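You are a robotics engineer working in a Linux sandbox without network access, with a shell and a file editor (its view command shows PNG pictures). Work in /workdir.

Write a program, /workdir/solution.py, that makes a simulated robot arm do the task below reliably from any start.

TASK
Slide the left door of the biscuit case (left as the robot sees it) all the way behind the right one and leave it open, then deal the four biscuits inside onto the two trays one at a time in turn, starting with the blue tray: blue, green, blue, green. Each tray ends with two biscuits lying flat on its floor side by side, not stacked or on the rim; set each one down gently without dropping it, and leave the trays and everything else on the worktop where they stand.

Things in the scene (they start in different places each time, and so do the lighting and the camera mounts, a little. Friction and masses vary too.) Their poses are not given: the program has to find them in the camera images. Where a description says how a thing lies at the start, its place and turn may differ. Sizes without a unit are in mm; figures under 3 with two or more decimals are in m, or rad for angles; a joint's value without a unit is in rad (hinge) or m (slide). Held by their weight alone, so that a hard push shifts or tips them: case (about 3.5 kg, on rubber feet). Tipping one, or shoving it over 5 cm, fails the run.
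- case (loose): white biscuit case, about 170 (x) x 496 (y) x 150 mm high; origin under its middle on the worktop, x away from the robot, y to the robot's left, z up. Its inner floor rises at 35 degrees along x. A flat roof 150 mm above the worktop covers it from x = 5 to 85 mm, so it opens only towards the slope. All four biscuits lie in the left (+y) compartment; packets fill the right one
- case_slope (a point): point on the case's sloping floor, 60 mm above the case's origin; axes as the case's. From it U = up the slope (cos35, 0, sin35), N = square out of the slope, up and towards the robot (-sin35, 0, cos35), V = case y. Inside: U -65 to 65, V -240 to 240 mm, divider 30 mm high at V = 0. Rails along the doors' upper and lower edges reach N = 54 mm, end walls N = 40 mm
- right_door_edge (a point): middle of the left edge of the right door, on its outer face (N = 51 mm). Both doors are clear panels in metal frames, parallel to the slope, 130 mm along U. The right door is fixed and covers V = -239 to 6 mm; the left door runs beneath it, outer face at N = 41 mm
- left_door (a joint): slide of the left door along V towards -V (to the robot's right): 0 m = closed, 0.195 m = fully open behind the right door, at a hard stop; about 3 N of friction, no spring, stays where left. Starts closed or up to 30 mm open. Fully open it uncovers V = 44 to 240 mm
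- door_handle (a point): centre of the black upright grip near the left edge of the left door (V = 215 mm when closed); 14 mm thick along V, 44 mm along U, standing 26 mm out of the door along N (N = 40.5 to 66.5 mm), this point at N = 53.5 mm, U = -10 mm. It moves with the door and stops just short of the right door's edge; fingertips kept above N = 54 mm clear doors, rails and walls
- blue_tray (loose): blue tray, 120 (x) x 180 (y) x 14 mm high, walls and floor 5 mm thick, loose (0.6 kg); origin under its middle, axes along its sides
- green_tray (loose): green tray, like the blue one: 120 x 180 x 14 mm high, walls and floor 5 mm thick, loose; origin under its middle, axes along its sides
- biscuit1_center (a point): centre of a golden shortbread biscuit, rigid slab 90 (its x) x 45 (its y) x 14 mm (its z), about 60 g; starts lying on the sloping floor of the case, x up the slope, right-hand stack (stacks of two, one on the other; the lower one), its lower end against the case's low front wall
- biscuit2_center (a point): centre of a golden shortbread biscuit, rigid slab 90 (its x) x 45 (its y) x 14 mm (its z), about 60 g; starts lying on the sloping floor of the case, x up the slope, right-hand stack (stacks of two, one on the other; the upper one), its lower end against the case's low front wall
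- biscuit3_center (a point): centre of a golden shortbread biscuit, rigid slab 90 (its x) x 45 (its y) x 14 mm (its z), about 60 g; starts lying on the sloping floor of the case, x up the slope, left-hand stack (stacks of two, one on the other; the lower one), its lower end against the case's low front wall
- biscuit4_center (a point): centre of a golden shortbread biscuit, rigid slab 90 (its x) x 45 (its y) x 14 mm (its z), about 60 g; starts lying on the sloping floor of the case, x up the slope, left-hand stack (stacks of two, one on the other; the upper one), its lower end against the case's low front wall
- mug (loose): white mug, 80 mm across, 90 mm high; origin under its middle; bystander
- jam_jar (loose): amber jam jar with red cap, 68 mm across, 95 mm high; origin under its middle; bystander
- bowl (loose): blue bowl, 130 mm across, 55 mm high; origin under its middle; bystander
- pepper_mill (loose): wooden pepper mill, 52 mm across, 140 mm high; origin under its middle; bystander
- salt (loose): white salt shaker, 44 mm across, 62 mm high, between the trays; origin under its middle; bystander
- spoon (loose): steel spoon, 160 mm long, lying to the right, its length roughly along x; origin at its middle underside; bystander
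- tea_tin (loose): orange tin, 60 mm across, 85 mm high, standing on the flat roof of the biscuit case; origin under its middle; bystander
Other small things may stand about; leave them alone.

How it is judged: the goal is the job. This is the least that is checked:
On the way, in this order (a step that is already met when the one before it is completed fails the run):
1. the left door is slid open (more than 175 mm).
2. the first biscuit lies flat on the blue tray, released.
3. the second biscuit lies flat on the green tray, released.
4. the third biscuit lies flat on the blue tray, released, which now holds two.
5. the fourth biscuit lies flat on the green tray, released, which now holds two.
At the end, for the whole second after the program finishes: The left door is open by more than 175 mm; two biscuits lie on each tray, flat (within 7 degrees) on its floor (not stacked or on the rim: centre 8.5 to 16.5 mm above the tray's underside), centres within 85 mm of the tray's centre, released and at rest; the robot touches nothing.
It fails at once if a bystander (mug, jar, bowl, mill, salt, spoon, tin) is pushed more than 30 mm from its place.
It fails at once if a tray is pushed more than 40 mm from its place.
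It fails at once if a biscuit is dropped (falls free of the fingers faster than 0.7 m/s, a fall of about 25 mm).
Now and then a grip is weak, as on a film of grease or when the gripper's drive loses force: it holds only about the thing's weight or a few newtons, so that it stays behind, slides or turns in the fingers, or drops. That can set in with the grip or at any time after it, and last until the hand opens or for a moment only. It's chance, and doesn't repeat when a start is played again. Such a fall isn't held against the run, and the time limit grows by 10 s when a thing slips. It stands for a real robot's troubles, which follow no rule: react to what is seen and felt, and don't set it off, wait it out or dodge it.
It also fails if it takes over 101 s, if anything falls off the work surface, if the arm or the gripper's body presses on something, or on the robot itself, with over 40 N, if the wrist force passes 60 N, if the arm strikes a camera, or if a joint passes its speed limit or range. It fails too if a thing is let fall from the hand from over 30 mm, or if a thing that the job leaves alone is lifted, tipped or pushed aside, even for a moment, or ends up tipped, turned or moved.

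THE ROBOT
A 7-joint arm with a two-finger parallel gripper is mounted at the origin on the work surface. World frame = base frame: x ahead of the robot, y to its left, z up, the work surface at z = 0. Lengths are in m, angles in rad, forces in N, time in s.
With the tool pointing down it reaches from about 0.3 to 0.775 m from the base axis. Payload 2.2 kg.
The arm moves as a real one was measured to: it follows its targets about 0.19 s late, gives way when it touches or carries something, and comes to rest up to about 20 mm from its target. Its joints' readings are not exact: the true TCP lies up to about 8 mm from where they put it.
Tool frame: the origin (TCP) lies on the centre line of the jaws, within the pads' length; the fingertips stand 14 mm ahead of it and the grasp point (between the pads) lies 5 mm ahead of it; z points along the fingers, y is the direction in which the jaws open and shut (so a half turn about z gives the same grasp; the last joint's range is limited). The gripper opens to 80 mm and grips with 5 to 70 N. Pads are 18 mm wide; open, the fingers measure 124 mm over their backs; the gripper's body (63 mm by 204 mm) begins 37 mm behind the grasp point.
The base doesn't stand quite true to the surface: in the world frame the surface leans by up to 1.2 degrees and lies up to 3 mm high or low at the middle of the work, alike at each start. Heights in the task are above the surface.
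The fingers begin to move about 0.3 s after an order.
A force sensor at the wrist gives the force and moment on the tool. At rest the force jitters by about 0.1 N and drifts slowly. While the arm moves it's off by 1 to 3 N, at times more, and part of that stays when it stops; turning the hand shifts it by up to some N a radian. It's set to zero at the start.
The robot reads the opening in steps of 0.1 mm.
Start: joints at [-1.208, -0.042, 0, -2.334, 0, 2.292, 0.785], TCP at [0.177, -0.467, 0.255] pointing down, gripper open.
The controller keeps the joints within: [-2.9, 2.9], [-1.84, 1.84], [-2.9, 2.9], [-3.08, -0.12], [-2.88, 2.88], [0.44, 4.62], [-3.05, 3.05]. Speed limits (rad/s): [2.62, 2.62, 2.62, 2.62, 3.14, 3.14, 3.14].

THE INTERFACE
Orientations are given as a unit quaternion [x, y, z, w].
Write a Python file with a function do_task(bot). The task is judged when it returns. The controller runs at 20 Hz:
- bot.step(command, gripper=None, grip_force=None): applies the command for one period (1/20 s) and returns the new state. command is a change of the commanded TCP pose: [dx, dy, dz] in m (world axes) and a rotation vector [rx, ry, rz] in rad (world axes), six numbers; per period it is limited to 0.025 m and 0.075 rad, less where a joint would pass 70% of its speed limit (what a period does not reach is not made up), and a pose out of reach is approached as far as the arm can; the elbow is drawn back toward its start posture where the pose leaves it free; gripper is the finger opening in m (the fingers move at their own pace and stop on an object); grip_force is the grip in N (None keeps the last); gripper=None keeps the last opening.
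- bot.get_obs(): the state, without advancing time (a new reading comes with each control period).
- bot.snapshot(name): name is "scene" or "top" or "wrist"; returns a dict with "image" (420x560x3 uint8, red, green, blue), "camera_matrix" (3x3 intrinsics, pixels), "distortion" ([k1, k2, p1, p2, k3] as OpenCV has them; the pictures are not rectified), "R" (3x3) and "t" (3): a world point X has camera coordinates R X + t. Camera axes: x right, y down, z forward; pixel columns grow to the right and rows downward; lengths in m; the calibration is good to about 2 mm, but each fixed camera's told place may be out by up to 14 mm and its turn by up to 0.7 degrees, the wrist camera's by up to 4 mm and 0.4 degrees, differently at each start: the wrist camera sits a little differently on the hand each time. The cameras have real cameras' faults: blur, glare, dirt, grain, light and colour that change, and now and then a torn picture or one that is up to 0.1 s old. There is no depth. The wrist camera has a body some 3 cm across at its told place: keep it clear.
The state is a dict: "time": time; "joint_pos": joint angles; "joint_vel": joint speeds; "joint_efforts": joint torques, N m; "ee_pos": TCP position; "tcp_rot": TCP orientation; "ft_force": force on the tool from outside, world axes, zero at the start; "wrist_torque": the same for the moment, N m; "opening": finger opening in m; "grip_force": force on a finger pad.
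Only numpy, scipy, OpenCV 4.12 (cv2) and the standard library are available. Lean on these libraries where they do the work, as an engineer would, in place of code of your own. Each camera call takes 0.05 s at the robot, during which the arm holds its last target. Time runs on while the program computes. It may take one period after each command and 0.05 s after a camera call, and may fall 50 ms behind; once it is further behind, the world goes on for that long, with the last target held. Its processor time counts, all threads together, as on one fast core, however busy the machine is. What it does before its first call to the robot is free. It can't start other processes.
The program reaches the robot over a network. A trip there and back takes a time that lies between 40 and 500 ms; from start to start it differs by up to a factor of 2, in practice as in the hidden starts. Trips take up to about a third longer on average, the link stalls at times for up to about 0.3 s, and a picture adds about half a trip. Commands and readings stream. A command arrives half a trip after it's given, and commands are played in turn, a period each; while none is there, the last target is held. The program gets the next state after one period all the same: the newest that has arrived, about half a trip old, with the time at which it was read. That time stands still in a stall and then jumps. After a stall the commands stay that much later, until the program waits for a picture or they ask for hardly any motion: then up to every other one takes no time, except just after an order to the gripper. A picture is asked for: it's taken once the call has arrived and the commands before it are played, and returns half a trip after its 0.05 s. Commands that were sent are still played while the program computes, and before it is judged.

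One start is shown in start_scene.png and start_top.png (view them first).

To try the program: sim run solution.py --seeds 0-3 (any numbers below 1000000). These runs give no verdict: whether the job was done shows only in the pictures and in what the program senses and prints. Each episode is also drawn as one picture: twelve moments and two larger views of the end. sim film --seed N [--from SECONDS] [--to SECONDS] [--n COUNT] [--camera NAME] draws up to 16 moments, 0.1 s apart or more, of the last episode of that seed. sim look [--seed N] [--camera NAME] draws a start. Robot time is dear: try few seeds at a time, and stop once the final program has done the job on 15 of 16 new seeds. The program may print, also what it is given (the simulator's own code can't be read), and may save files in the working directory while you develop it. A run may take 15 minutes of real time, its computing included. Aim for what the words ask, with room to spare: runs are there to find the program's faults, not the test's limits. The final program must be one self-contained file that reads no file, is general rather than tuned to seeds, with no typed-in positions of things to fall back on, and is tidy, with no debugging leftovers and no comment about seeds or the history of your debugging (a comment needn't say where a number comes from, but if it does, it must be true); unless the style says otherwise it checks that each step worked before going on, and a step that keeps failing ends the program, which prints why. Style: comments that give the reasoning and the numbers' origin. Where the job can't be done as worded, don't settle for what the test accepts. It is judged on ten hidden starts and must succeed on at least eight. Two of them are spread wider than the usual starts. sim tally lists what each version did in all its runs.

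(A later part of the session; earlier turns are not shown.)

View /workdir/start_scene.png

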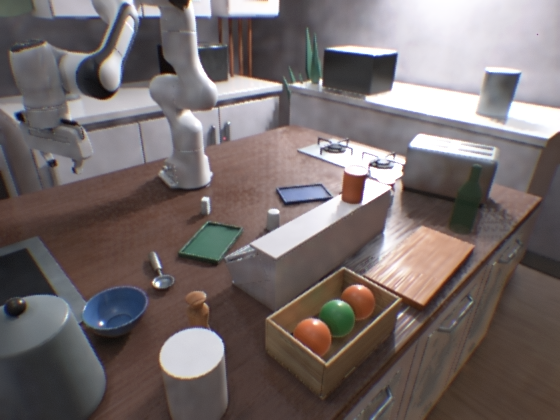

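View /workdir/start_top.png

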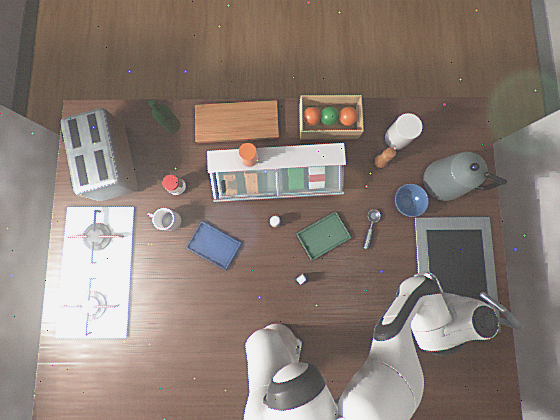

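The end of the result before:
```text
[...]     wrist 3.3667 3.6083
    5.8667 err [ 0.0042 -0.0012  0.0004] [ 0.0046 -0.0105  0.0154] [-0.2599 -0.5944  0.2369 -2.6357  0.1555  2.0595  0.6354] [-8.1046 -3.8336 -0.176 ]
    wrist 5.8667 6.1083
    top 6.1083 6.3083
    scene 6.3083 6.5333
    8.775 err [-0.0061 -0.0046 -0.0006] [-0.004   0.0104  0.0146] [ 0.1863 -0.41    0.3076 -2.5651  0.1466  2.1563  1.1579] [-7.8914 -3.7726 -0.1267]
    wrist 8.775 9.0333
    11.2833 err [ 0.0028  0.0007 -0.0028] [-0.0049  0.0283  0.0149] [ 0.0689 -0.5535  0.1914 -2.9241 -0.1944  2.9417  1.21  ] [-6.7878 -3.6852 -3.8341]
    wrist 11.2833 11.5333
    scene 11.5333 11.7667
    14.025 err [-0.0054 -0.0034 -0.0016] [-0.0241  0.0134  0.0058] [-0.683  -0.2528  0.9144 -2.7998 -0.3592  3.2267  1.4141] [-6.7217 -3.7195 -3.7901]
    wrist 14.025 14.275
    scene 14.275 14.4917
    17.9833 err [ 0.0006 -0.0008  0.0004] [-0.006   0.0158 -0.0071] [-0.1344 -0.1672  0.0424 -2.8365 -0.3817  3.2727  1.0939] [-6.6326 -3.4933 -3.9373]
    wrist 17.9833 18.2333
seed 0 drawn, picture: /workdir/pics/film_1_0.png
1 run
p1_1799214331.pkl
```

```bash
cd /workdir; cat > u.py <<'E'
import cv2,numpy as np,pickle,glob
def mont(ims,f='m.png',c=3):
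    ims=[np.ascontiguousarray(i) for i in ims]
    while len(ims)%c: ims.append(np.zeros_like(ims[0]))
    cv2.imwrite(f,np.vstack([np.hstack(ims[i:i+c]) for i in range(0,len(ims),c)])[...,::-1])
E
python3 -c "
from u import *
np.set_printoptions(precision=4,suppress=True,linewidth=160)
D=pickle.load(open(glob.glob('d/p1*')[0],'rb'))
mont([s['image'] for n,s,o in D['snaps'][3:]])
from scipy.spatial.transform import Rotation as Ro
for n,s,o in D['snaps']:
  if n=='wrist':
    R=Ro.from_quat(o['tcp_rot']);print(R.inv().apply(-s['R'].T@s['t']-o['ee_pos']),Ro.from_matrix(R.as_matrix().T@s['R'].T).as_rotvec())
for p,q,o in D['log'][:110:2]+D['log'][-70::2]: print(round(o['time'],2),p,o['ee_pos']-p,o['ft_force'])
"
```

View /workdir/m.png

View /workdir/pics/film_1_0.png

```text
[ 0.076  -0.0214 -0.0786] [-0.2819 -0.2835  1.5537]
[ 0.076  -0.0211 -0.0784] [-0.2844 -0.2832  1.5546]
[ 0.0763 -0.0212 -0.0784] [-0.2818 -0.2835  1.5536]
[ 0.076  -0.0212 -0.0785] [-0.2819 -0.2834  1.5538]
[ 0.076  -0.0214 -0.0786] [-0.2819 -0.2835  1.5536]
[ 0.0761 -0.0212 -0.0786] [-0.282  -0.2835  1.5539]
[ 0.076  -0.0213 -0.0786] [-0.2819 -0.2834  1.5537]
0.65 [ 0.1777 -0.4668  0.2524] [-0.0003 -0.0005 -0.0001] [-0.0305 -0.0048  0.0392]
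0.72 [ 0.1798 -0.463   0.2535] [-0.0024 -0.0043 -0.0012] [-0.0132  0.0089  0.0123]
0.87 [ 0.1839 -0.4558  0.2556] [-0.0066 -0.0115 -0.0033] [-0.0098 -0.0483 -0.1105]
0.95 [ 0.1898 -0.4456  0.2585] [-0.0124 -0.0217 -0.0063] [-0.1602 -0.2262  0.0197]
1.06 [ 0.1971 -0.4328  0.2623] [-0.0185 -0.034  -0.0101] [-0.705   0.0796  0.0466]
1.14 [ 0.2057 -0.4177  0.2666] [-0.0238 -0.0469 -0.0149] [-0.6742 -0.1314 -0.1463]
1.26 [ 0.2153 -0.4009  0.2715] [-0.0254 -0.0564 -0.0197] [-1.4885 -0.5508 -0.3722]
1.35 [ 0.2257 -0.3827  0.2768] [-0.0274 -0.0655 -0.0232] [-1.8331  0.3923 -1.7019]
1.46 [ 0.2366 -0.3635  0.2824] [-0.0276 -0.0706 -0.0247] [-1.6812 -0.576  -0.9794]
1.57 [ 0.248  -0.3436  0.2882] [-0.028  -0.0732 -0.0247] [-3.1008 -0.1721 -0.202 ]
1.66 [ 0.2594 -0.3236  0.294 ] [-0.0296 -0.0768 -0.0249] [-2.4922 -0.3441  0.5606]
1.77 [ 0.2707 -0.3038  0.2998] [-0.0284 -0.0753 -0.0236] [-4.0244  1.4551 -0.9561]
1.87 [ 0.2817 -0.2846  0.3054] [-0.0275 -0.0739 -0.0226] [-3.5303 -0.749  -0.0473]
1.97 [ 0.2921 -0.2663  0.3107] [-0.0261 -0.071  -0.0214] [-3.7236 -1.627  -0.3837]
2.06 [ 0.3017 -0.2495  0.3156] [-0.0252 -0.0687 -0.0205] [-5.084  -0.8186  0.1182]
2.17 [ 0.3103 -0.2345  0.32  ] [-0.0219 -0.0617 -0.0183] [-6.546  -1.2029 -0.6525]
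2.27 [ 0.3176 -0.2217  0.3237] [-0.019  -0.0553 -0.0163] [-6.5555 -0.8615  0.6757]
2.36 [ 0.3234 -0.2115  0.3267] [-0.0163 -0.0493 -0.0144] [-7.3396 -1.5491 -0.464 ]
2.46 [ 0.3276 -0.2043  0.3288] [-0.0121 -0.0406 -0.0118] [-7.446  -2.0058 -0.6191]
2.57 [ 0.3297 -0.2005  0.3299] [-0.0066 -0.0297 -0.0085] [-7.3768 -2.7451  0.4189]
2.67 [ 0.33 -0.2   0.33] [-0.0014 -0.0195 -0.0056] [-7.6481 -2.6197 -0.2669]
2.76 [ 0.33 -0.2   0.33] [ 0.0022 -0.0124 -0.0038] [-7.0979 -2.0378 -0.7799]
2.86 [ 0.33 -0.2   0.33] [ 0.0046 -0.0076 -0.0027] [-7.9096 -3.3387  0.0901]
2.96 [ 0.33 -0.2   0.33] [ 0.0058 -0.0056 -0.0024] [-7.904  -3.1988  0.0498]
3.07 [ 0.33 -0.2   0.33] [ 0.006  -0.0051 -0.0024] [-7.9158 -3.3342 -0.3085]
3.16 [ 0.33 -0.2   0.33] [ 0.006  -0.0051 -0.0023] [-8.0075 -3.5291 -0.5194]
3.27 [ 0.33 -0.2   0.33] [ 0.006  -0.0051 -0.0021] [-7.8523 -3.5222 -0.1623]
3.37 [ 0.33 -0.2   0.33] [ 0.0061 -0.005  -0.002 ] [-8.1115 -3.8017 -0.2059]
3.72 [ 0.3304 -0.1975  0.33  ] [ 0.006  -0.0067 -0.0019] [-8.2698 -3.4412 -0.3449]
3.82 [ 0.3315 -0.1903  0.33  ] [ 0.005  -0.0138 -0.0019] [-8.0818 -3.4752 -0.2935]
3.9 [ 0.3331 -0.1792  0.33  ] [ 0.0034 -0.0246 -0.0019] [-8.2058 -3.9283 -0.4901]
4.0 [ 0.3353 -0.1649  0.33  ] [ 0.0018 -0.0371 -0.0023] [-8.8114 -3.6457 -0.2327]
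4.11 [ 0.3378 -0.1481  0.33  ] [ 0.0005 -0.0488 -0.003 ] [-7.8302 -4.2954  0.0559]
4.21 [ 0.3406 -0.1296  0.33  ] [-0.0009 -0.0594 -0.0034] [-7.6775 -4.5409  0.1433]
4.32 [ 0.3435 -0.11    0.33  ] [-0.0013 -0.0659 -0.0034] [-8.2945 -4.4116 -0.1612]
4.41 [ 0.3465 -0.09    0.33  ] [-0.0012 -0.0706 -0.0032] [-9.1226 -3.3129  0.0667]
4.52 [ 0.3494 -0.0704  0.33  ] [-0.0003 -0.0691 -0.0027] [-7.9472 -3.8917 -0.709 ]
4.62 [ 0.3522 -0.0519  0.33  ] [ 0.0002 -0.0667 -0.0023] [-8.1016 -4.2043 -0.1718]
4.72 [ 0.3547 -0.0351  0.33  ] [ 0.0006 -0.0625 -0.0019] [-8.5253 -4.3431  0.0132]
4.82 [ 0.3569 -0.0208  0.33  ] [ 0.0009 -0.0564 -0.0015] [-8.0625 -3.9123 -0.5266]
4.91 [ 0.3585 -0.0097  0.33  ] [ 0.0014 -0.05   -0.0013] [-7.4146 -3.8541  0.1131]
5.02 [ 0.3596 -0.0025  0.33  ] [ 0.0025 -0.0385 -0.0011] [-7.5992 -4.0941 -0.4574]
5.09 [0.36 0.   0.33] [ 0.0033 -0.0299 -0.0012] [-8.5789 -3.2583 -0.9913]
5.2 [0.36 0.   0.33] [ 0.0041 -0.0169 -0.0016] [-8.1196 -4.148  -0.78  ]
5.32 [0.36 0.   0.33] [ 0.0045 -0.0077 -0.0016] [-7.8466 -3.3918 -0.9302]
5.42 [0.36 0.   0.33] [ 0.0045 -0.0034 -0.0016] [-8.3276 -3.1151 -0.6755]
5.51 [0.36 0.   0.33] [ 0.0045 -0.0016 -0.0014] [-8.3216 -3.8244 -0.1232]
5.61 [0.36 0.   0.33] [ 0.0045 -0.0011 -0.0009] [-8.1929 -3.5645 -0.0995]
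5.71 [0.36 0.   0.33] [ 0.0045 -0.0011 -0.0003] [-8.0379 -4.1449 -0.0618]
5.81 [0.36 0.   0.33] [ 0.0044 -0.0012  0.0002] [-8.0454 -3.673  -0.2235]
6.58 [0.36   0.0007 0.3299] [ 0.0032 -0.0013  0.001 ] [-8.0081 -3.6082 -0.2822]
6.67 [0.36   0.0056 0.3292] [ 0.0032 -0.0062  0.0017] [-8.091  -3.6301 -0.2484]
6.78 [0.36   0.0148 0.3278] [ 0.0032 -0.0154  0.0031] [-8.1336 -3.6728 -0.3247]
6.88 [0.36   0.0276 0.3259] [ 0.0031 -0.0274  0.0049] [-7.929  -4.0117  0.1364]
6.98 [0.36   0.0432 0.3235] [ 0.0028 -0.0394  0.0069] [-8.1063 -4.1963  0.1611]
14.55 [0.46   0.1196 0.23  ] [-0.0055 -0.0026 -0.0017] [-6.6962 -3.6774 -3.7448]
14.64 [0.46   0.1166 0.23  ] [-0.0055  0.0004 -0.0017] [-6.6852 -3.7817 -3.8684]
14.73 [0.46   0.1111 0.23  ] [-0.0055  0.0059 -0.0017] [-6.6249 -3.7187 -3.7555]
14.85 [0.46   0.1034 0.23  ] [-0.0054  0.0134 -0.0016] [-6.6828 -3.7422 -3.8528]
14.93 [0.46   0.0941 0.23  ] [-0.0052  0.0222 -0.0015] [-6.7774 -3.211  -4.0989]
15.03 [0.46   0.0834 0.23  ] [-0.0039  0.0288 -0.0004] [-6.8349 -3.26   -4.0537]
15.15 [0.46   0.0719 0.23  ] [-0.0012  0.0309  0.0019] [-7.072  -2.5385 -3.8747]
15.24 [0.46 0.06 0.23] [0.0004 0.0335 0.0033] [-5.7507 -2.6556 -4.2358]
15.34 [0.46   0.0481 0.23  ] [0.0011 0.034  0.0038] [-6.8604 -3.5048 -4.4353]
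15.44 [0.46   0.0366 0.23  ] [0.0013 0.0335 0.0037] [-5.8883 -3.455  -3.4717]
15.53 [0.46   0.0259 0.23  ] [0.0012 0.0339 0.0035] [-6.715  -3.5223 -3.988 ]
15.63 [0.46   0.0166 0.23  ] [0.001  0.03   0.0032] [-5.9213 -3.7313 -3.7522]
15.74 [0.46   0.0089 0.23  ] [0.0009 0.0248 0.0029] [-5.2935 -3.4482 -3.2701]
15.85 [0.46   0.0034 0.23  ] [0.0008 0.0185 0.0025] [-6.2111 -3.4489 -3.9076]
15.94 [0.46   0.0004 0.23  ] [0.0006 0.0127 0.0021] [-6.2694 -3.3159 -4.0041]
16.05 [0.46 0.   0.23] [0.0004 0.0051 0.0015] [-6.256  -4.2171 -3.7311]
16.12 [0.46 0.   0.23] [0.0002 0.0011 0.0011] [-6.2164 -3.682  -4.0226]
16.24 [0.46 0.   0.23] [ 0.     -0.0024  0.0007] [-6.2994 -3.9446 -3.7658]
16.32 [0.46 0.   0.23] [-0.     -0.0028  0.0006] [-6.4881 -3.6174 -3.5724]
16.4 [0.46 0.   0.23] [-0.     -0.0022  0.0006] [-6.93   -3.7117 -3.5897]
16.54 [0.46 0.   0.23] [ 0.     -0.0011  0.0006] [-6.4958 -3.3727 -3.8116]
16.63 [0.46 0.   0.23] [ 0.     -0.0009  0.0006] [-6.4231 -3.4135 -3.8107]
16.74 [0.46 0.   0.23] [ 0.0002 -0.001   0.0007] [-6.4517 -3.4096 -3.8098]
16.84 [0.46 0.   0.23] [ 0.0003 -0.001   0.0008] [-6.2897 -3.4094 -3.9332]
16.93 [0.46 0.   0.23] [ 0.0004 -0.001   0.0008] [-6.3644 -3.4976 -3.8776]
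17.04 [0.46 0.   0.23] [ 0.0004 -0.001   0.0008] [-6.56   -3.6183 -3.6524]
17.14 [0.46 0.   0.23] [ 0.0005 -0.0009  0.0007] [-6.3877 -3.3318 -3.7064]
17.25 [0.46 0.   0.23] [ 0.0005 -0.0009  0.0007] [-6.6486 -3.4384 -3.7926]
17.35 [0.46 0.   0.23] [ 0.0005 -0.0009  0.0006] [-6.4518 -3.5379 -3.898 ]
17.45 [0.46 0.   0.23] [ 0.0005 -0.0009  0.0006] [-6.5229 -3.5462 -3.7747]
17.53 [0.46 0.   0.23] [ 0.0005 -0.0008  0.0006] [-6.4481 -3.5695 -4.0534]
17.64 [0.46 0.   0.23] [ 0.0005 -0.0008  0.0005] [-6.4562 -3.5911 -3.9092]
17.74 [0.46 0.   0.23] [ 0.0006 -0.0008  0.0005] [-6.6394 -3.6305 -3.8675]
17.84 [0.46 0.   0.23] [ 0.0006 -0.0008  0.0005] [-6.5711 -3.4688 -3.8373]
17.95 [0.46 0.   0.23] [ 0.0006 -0.0008  0.0004] [-6.5897 -3.4354 -3.8541]
```

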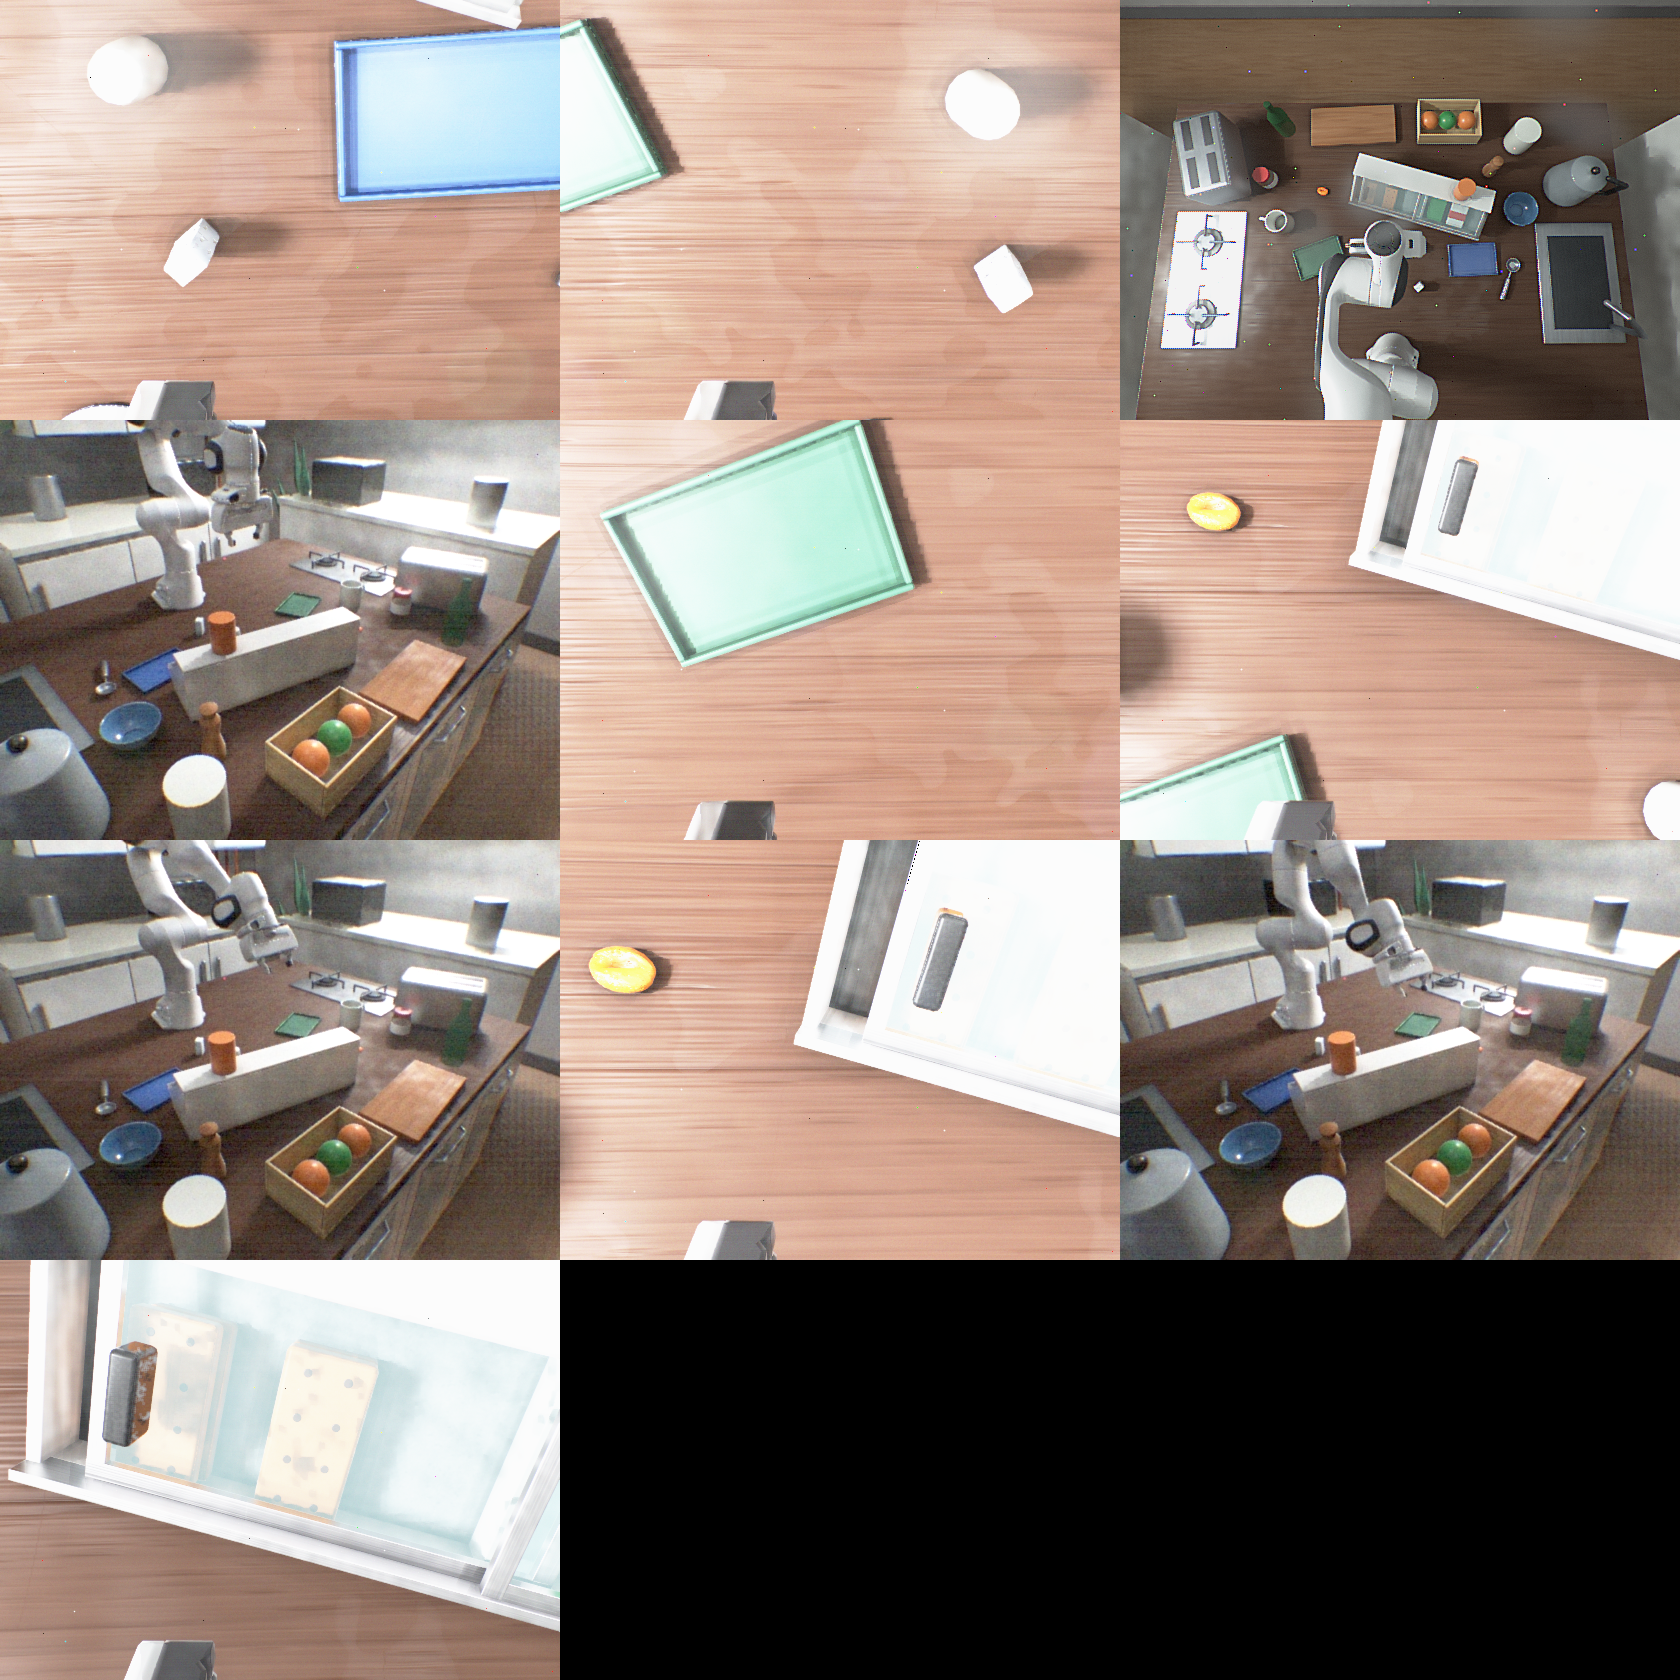

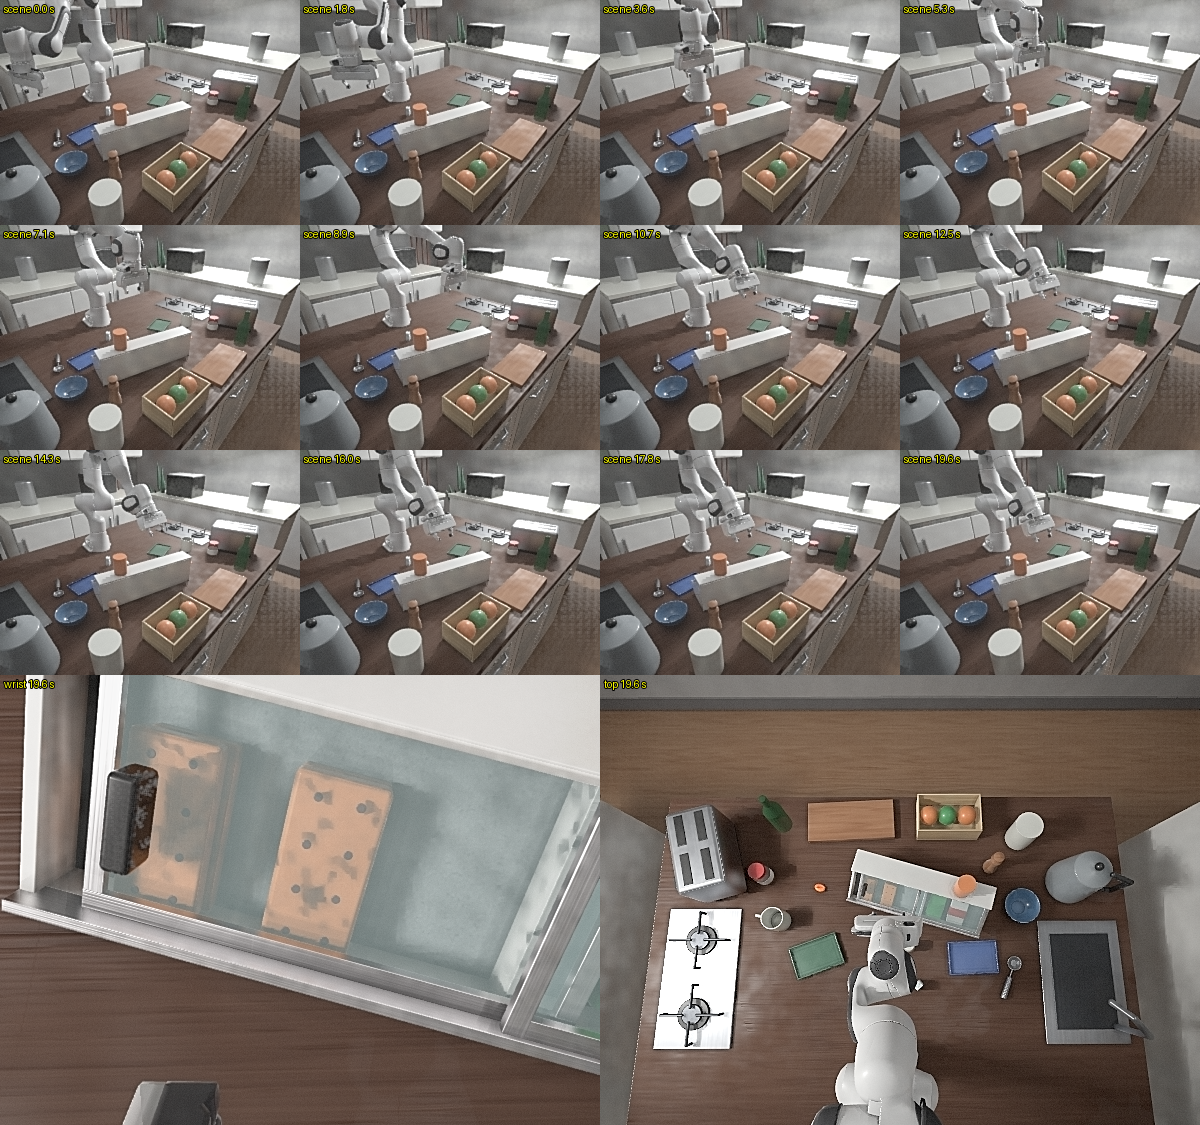

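```bash
cd /workdir; python3 -c "
from u import *
D=pickle.load(open(glob.glob('d/p1*')[0],'rb'))
im=D['snaps'][-1][1]['image']
g=(255*(im/255.)**3).astype(np.uint8)
a=cv2.resize(g,None,fx=2.5,fy=2.5,interpolation=cv2.INTER_CUBIC)
mont([a],c=1)
t=D['snaps'][0][1]['image'][130:310,130:530]
mont([cv2.resize(t,None,fx=4,fy=4,interpolation=cv2.INTER_CUBIC)],'m2.png',c=1)
"; for s in $(seq 8 31); do sim look --seed $s --camera top >/dev/null; done; python3 -c "
from u import *
mont([cv2.resize(cv2.imread(f'pics/look_{i}.png')[120:320,120:460,::-1],None,fx=1.4,fy=1.4) for i in range(10,34)],'m3.png',4)"
```

View /workdir/m.png

View /workdir/m2.png

View /workdir/m3.png

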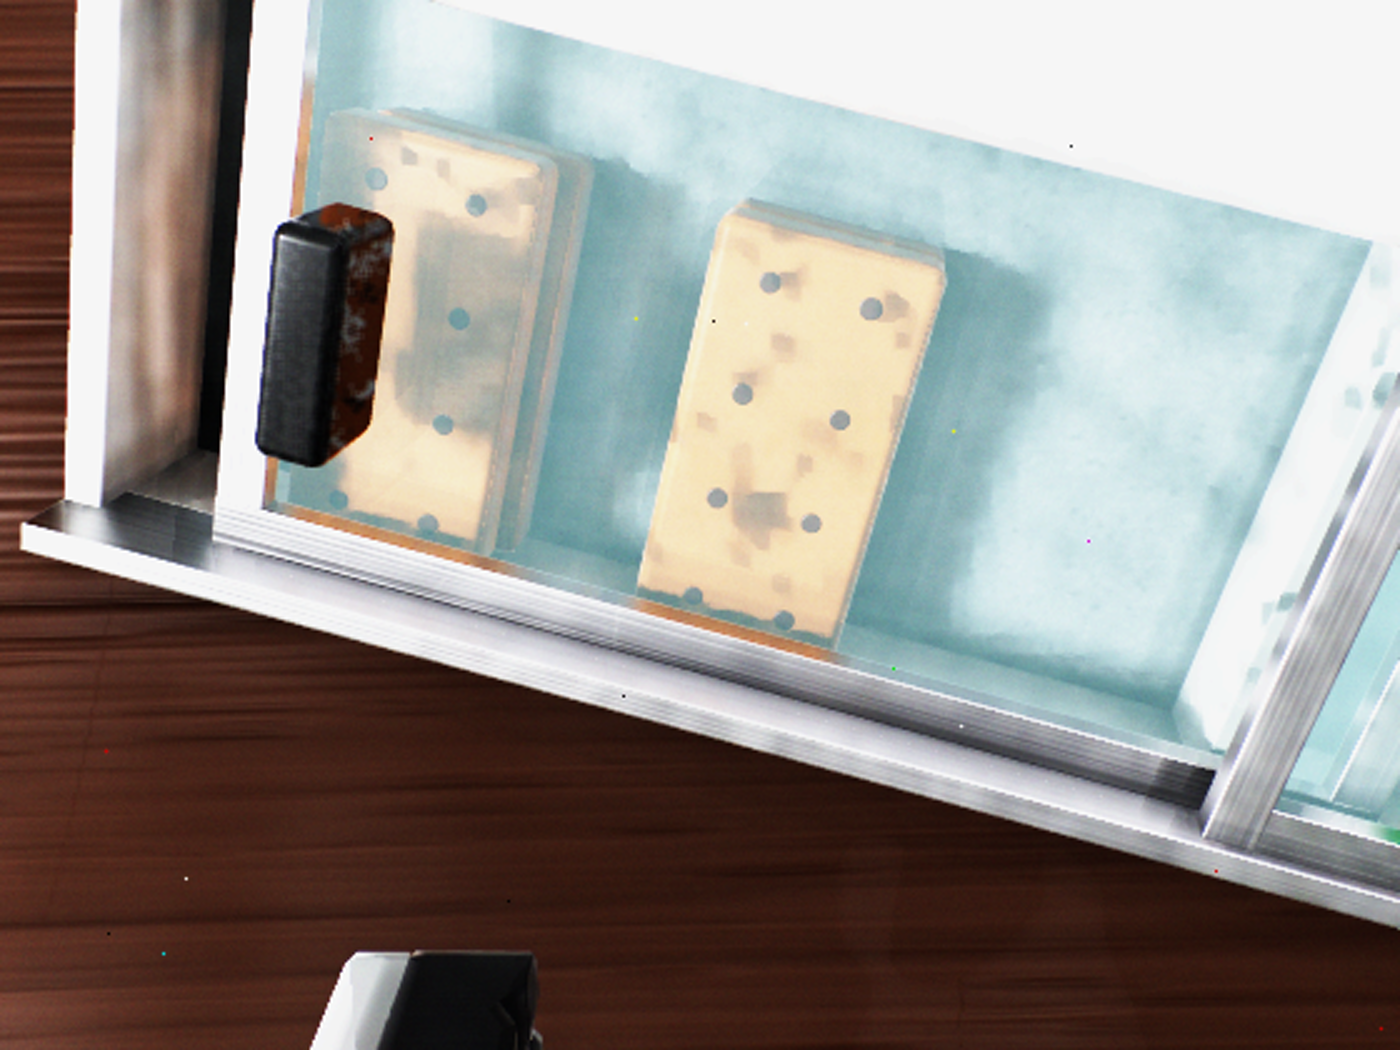

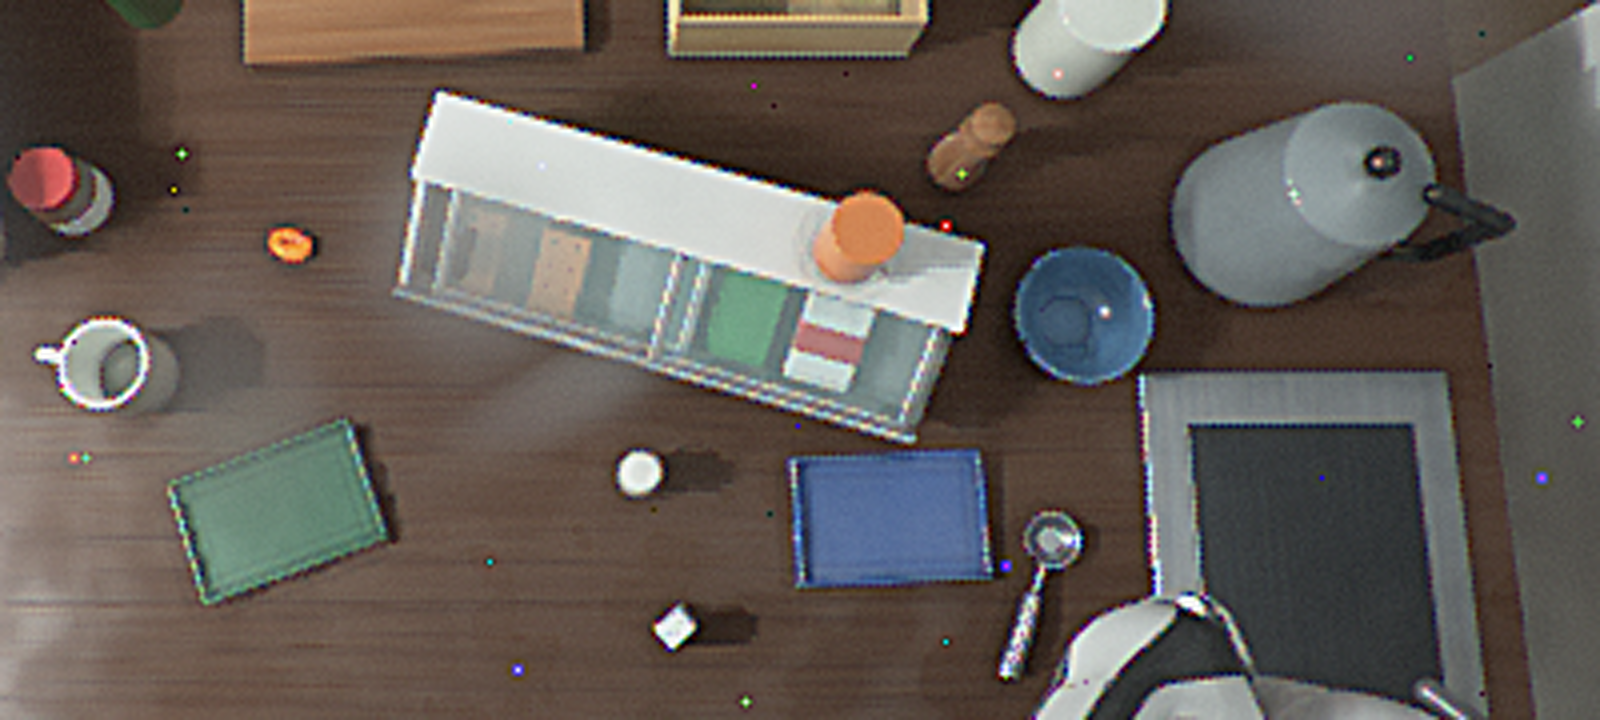

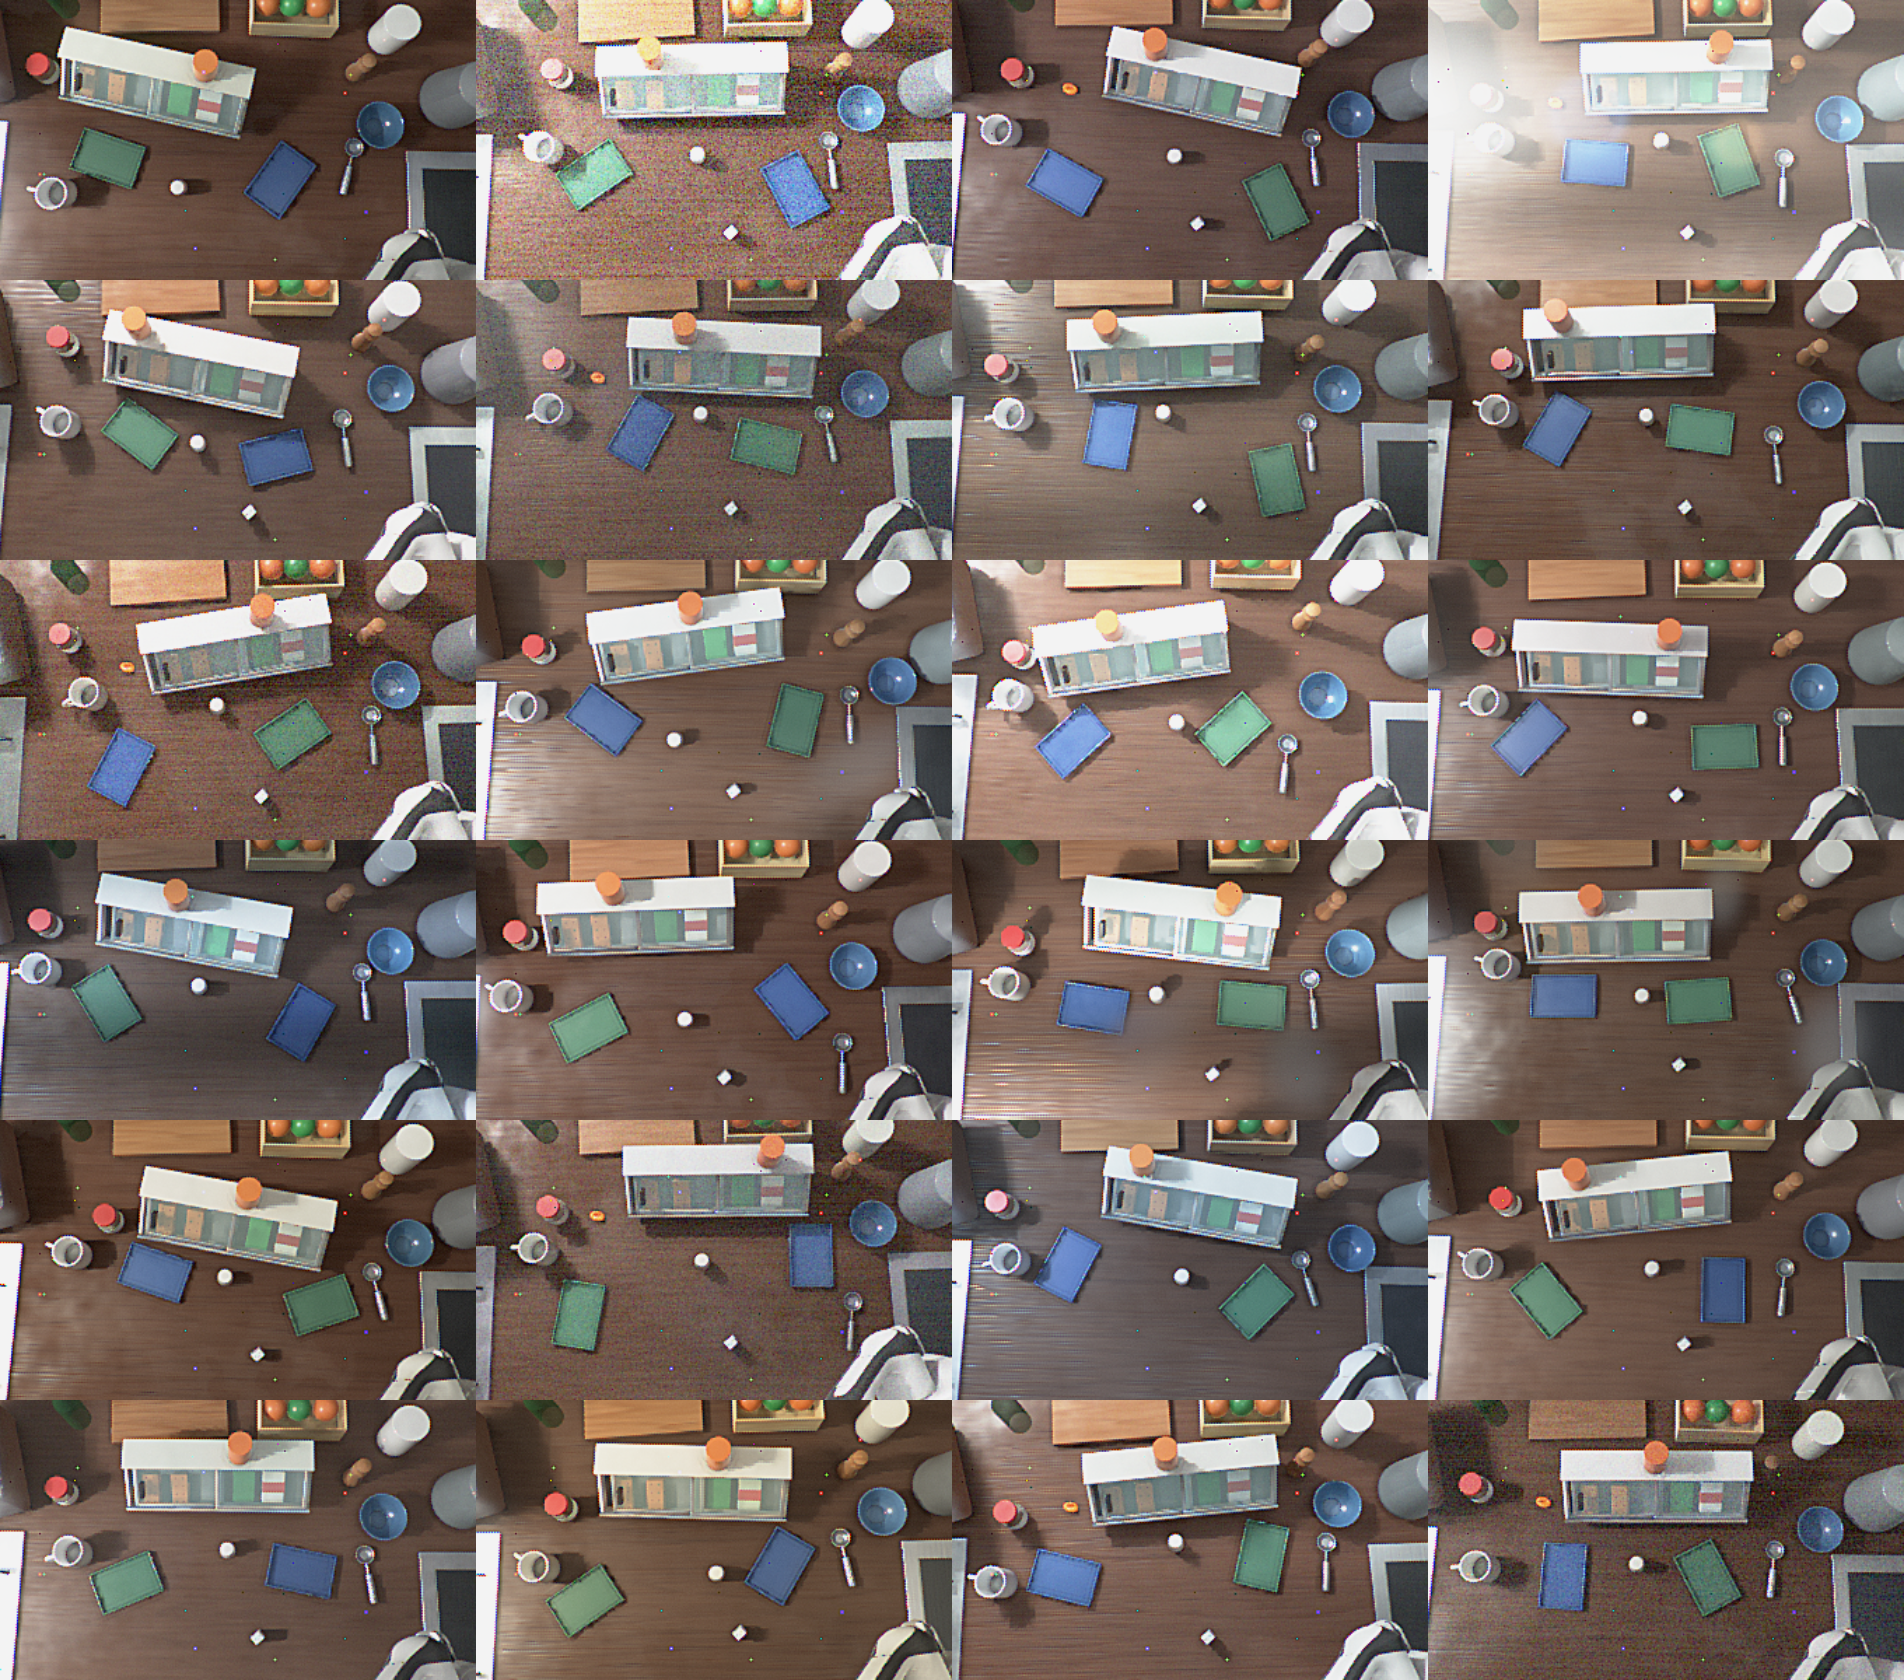

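```bash
cd /workdir; cat > g1.py <<'E'
from u import *
from scipy.spatial.transform import Rotation as Ro
from scipy.optimize import least_squares
np.set_printoptions(precision=1,suppress=True,linewidth=160)
D=pickle.load(open(glob.glob('d/p1*')[0],'rb'))
s=D['snaps'][-1][1]
def rays(s,px):
    n=cv2.undistortPoints(np.array(px,float).reshape(-1,1,2),s['camera_matrix'],np.array(s['distortion'])).reshape(-1,2)
    return -s['R'].T@s['t'],np.c_[n,np.ones(len(n))]@s['R']
c,sn=np.cos(np.radians(35)),np.sin(np.radians(35))
def frame(p): return np.array([p[0],p[1],0.06+p[3]]),Ro.from_euler('z',p[2]).as_matrix()@np.array([[c,0,-sn],[0,1,0],[sn,0,c]])
def bp(p,px,N):
    o,R=frame(p); C,d=rays(s,(np.array(px)+.5)/2.5-.5); C=(C-o)@R; d=d@R
    return 1000*(C+d*((N/1000-C[2])/d[:,2])[:,None])
def res(p):
    h=bp(p,[(275,222),(340,232),(322,468),(254,452)],66.5)
    e=bp(p,[(1202,835),(1400,410)],51)
    w=bp(p,[(65,495),(75,20)],40)
    r=bp(p,[(430,0),(1370,240)],70.8)
    l=bp(p,[(22,548),(1400,930)],54)
    return np.r_[h[:2,0].mean()-12,h[2:,0].mean()+32,e[:,1]-6,w[:,1]-248,r[0,0]-r[1,0],l[0,0]-l[1,0]]
r=least_squares(res,[.6,0,-.25,0]);p=r.x;print(p*1000,r.fun)
for n,px,N in [('handle',[(275,222),(340,232),(322,468),(254,452)],66.5),('roof',[(430,0),(1370,240)],70.8),('rail',[(22,548),(1400,930),(22,522),(1400,900)],54),('wall',[(65,495),(102,505)],40),('railin',[(65,500),(215,540)],42),
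 ('R',[(722,212),(945,265),(835,650),(638,595)],28),('L',[(328,112),(558,160),(490,555)],28),('holes',[(770,282),(871,308),(742,394),(840,420),(717,497),(811,523),(693,596),(784,620)],28),('holesL',[(376,178),(476,204),(458,318),(443,424),(338,499),(428,523)],28)]:
    print(n,bp(p,px,N)[:,:2].round(1).tolist())
E
python3 g1.py
```

```text
[ 557.  -100.3 -276.3   10.4] [-0.7  0.7  0.8 -1.  -0.4  0.6  1.  -0.5]
handle [[10.7, 195.5], [11.8, 184.1], [-31.0, 182.6], [-31.5, 195.5]]
roof [[51.5, 172.2], [50.5, 26.8]]
rail [[-71.1, 247.4], [-70.6, -32.5], [-65.3, 247.5], [-64.3, -30.0]]
wall [[-64.4, 247.6], [-64.4, 239.4]]
railin [[-64.4, 246.3], [-64.2, 213.4]]
R [[24.7, 126.4], [25.3, 83.2], [-58.0, 82.9], [-57.7, 126.3]]
L [[24.4, 204.9], [26.5, 159.2], [-57.8, 159.3]]
holes [[14.1, 114.5], [14.1, 94.5], [-8.9, 114.7], [-9.0, 94.6], [-31.5, 114.8], [-31.6, 94.8], [-54.5, 114.8], [-54.4, 95.0]]
holesL [[14.4, 194.0], [14.4, 173.7], [-8.7, 173.9], [-31.5, 173.7], [-54.4, 193.9], [-54.3, 173.7]]
```

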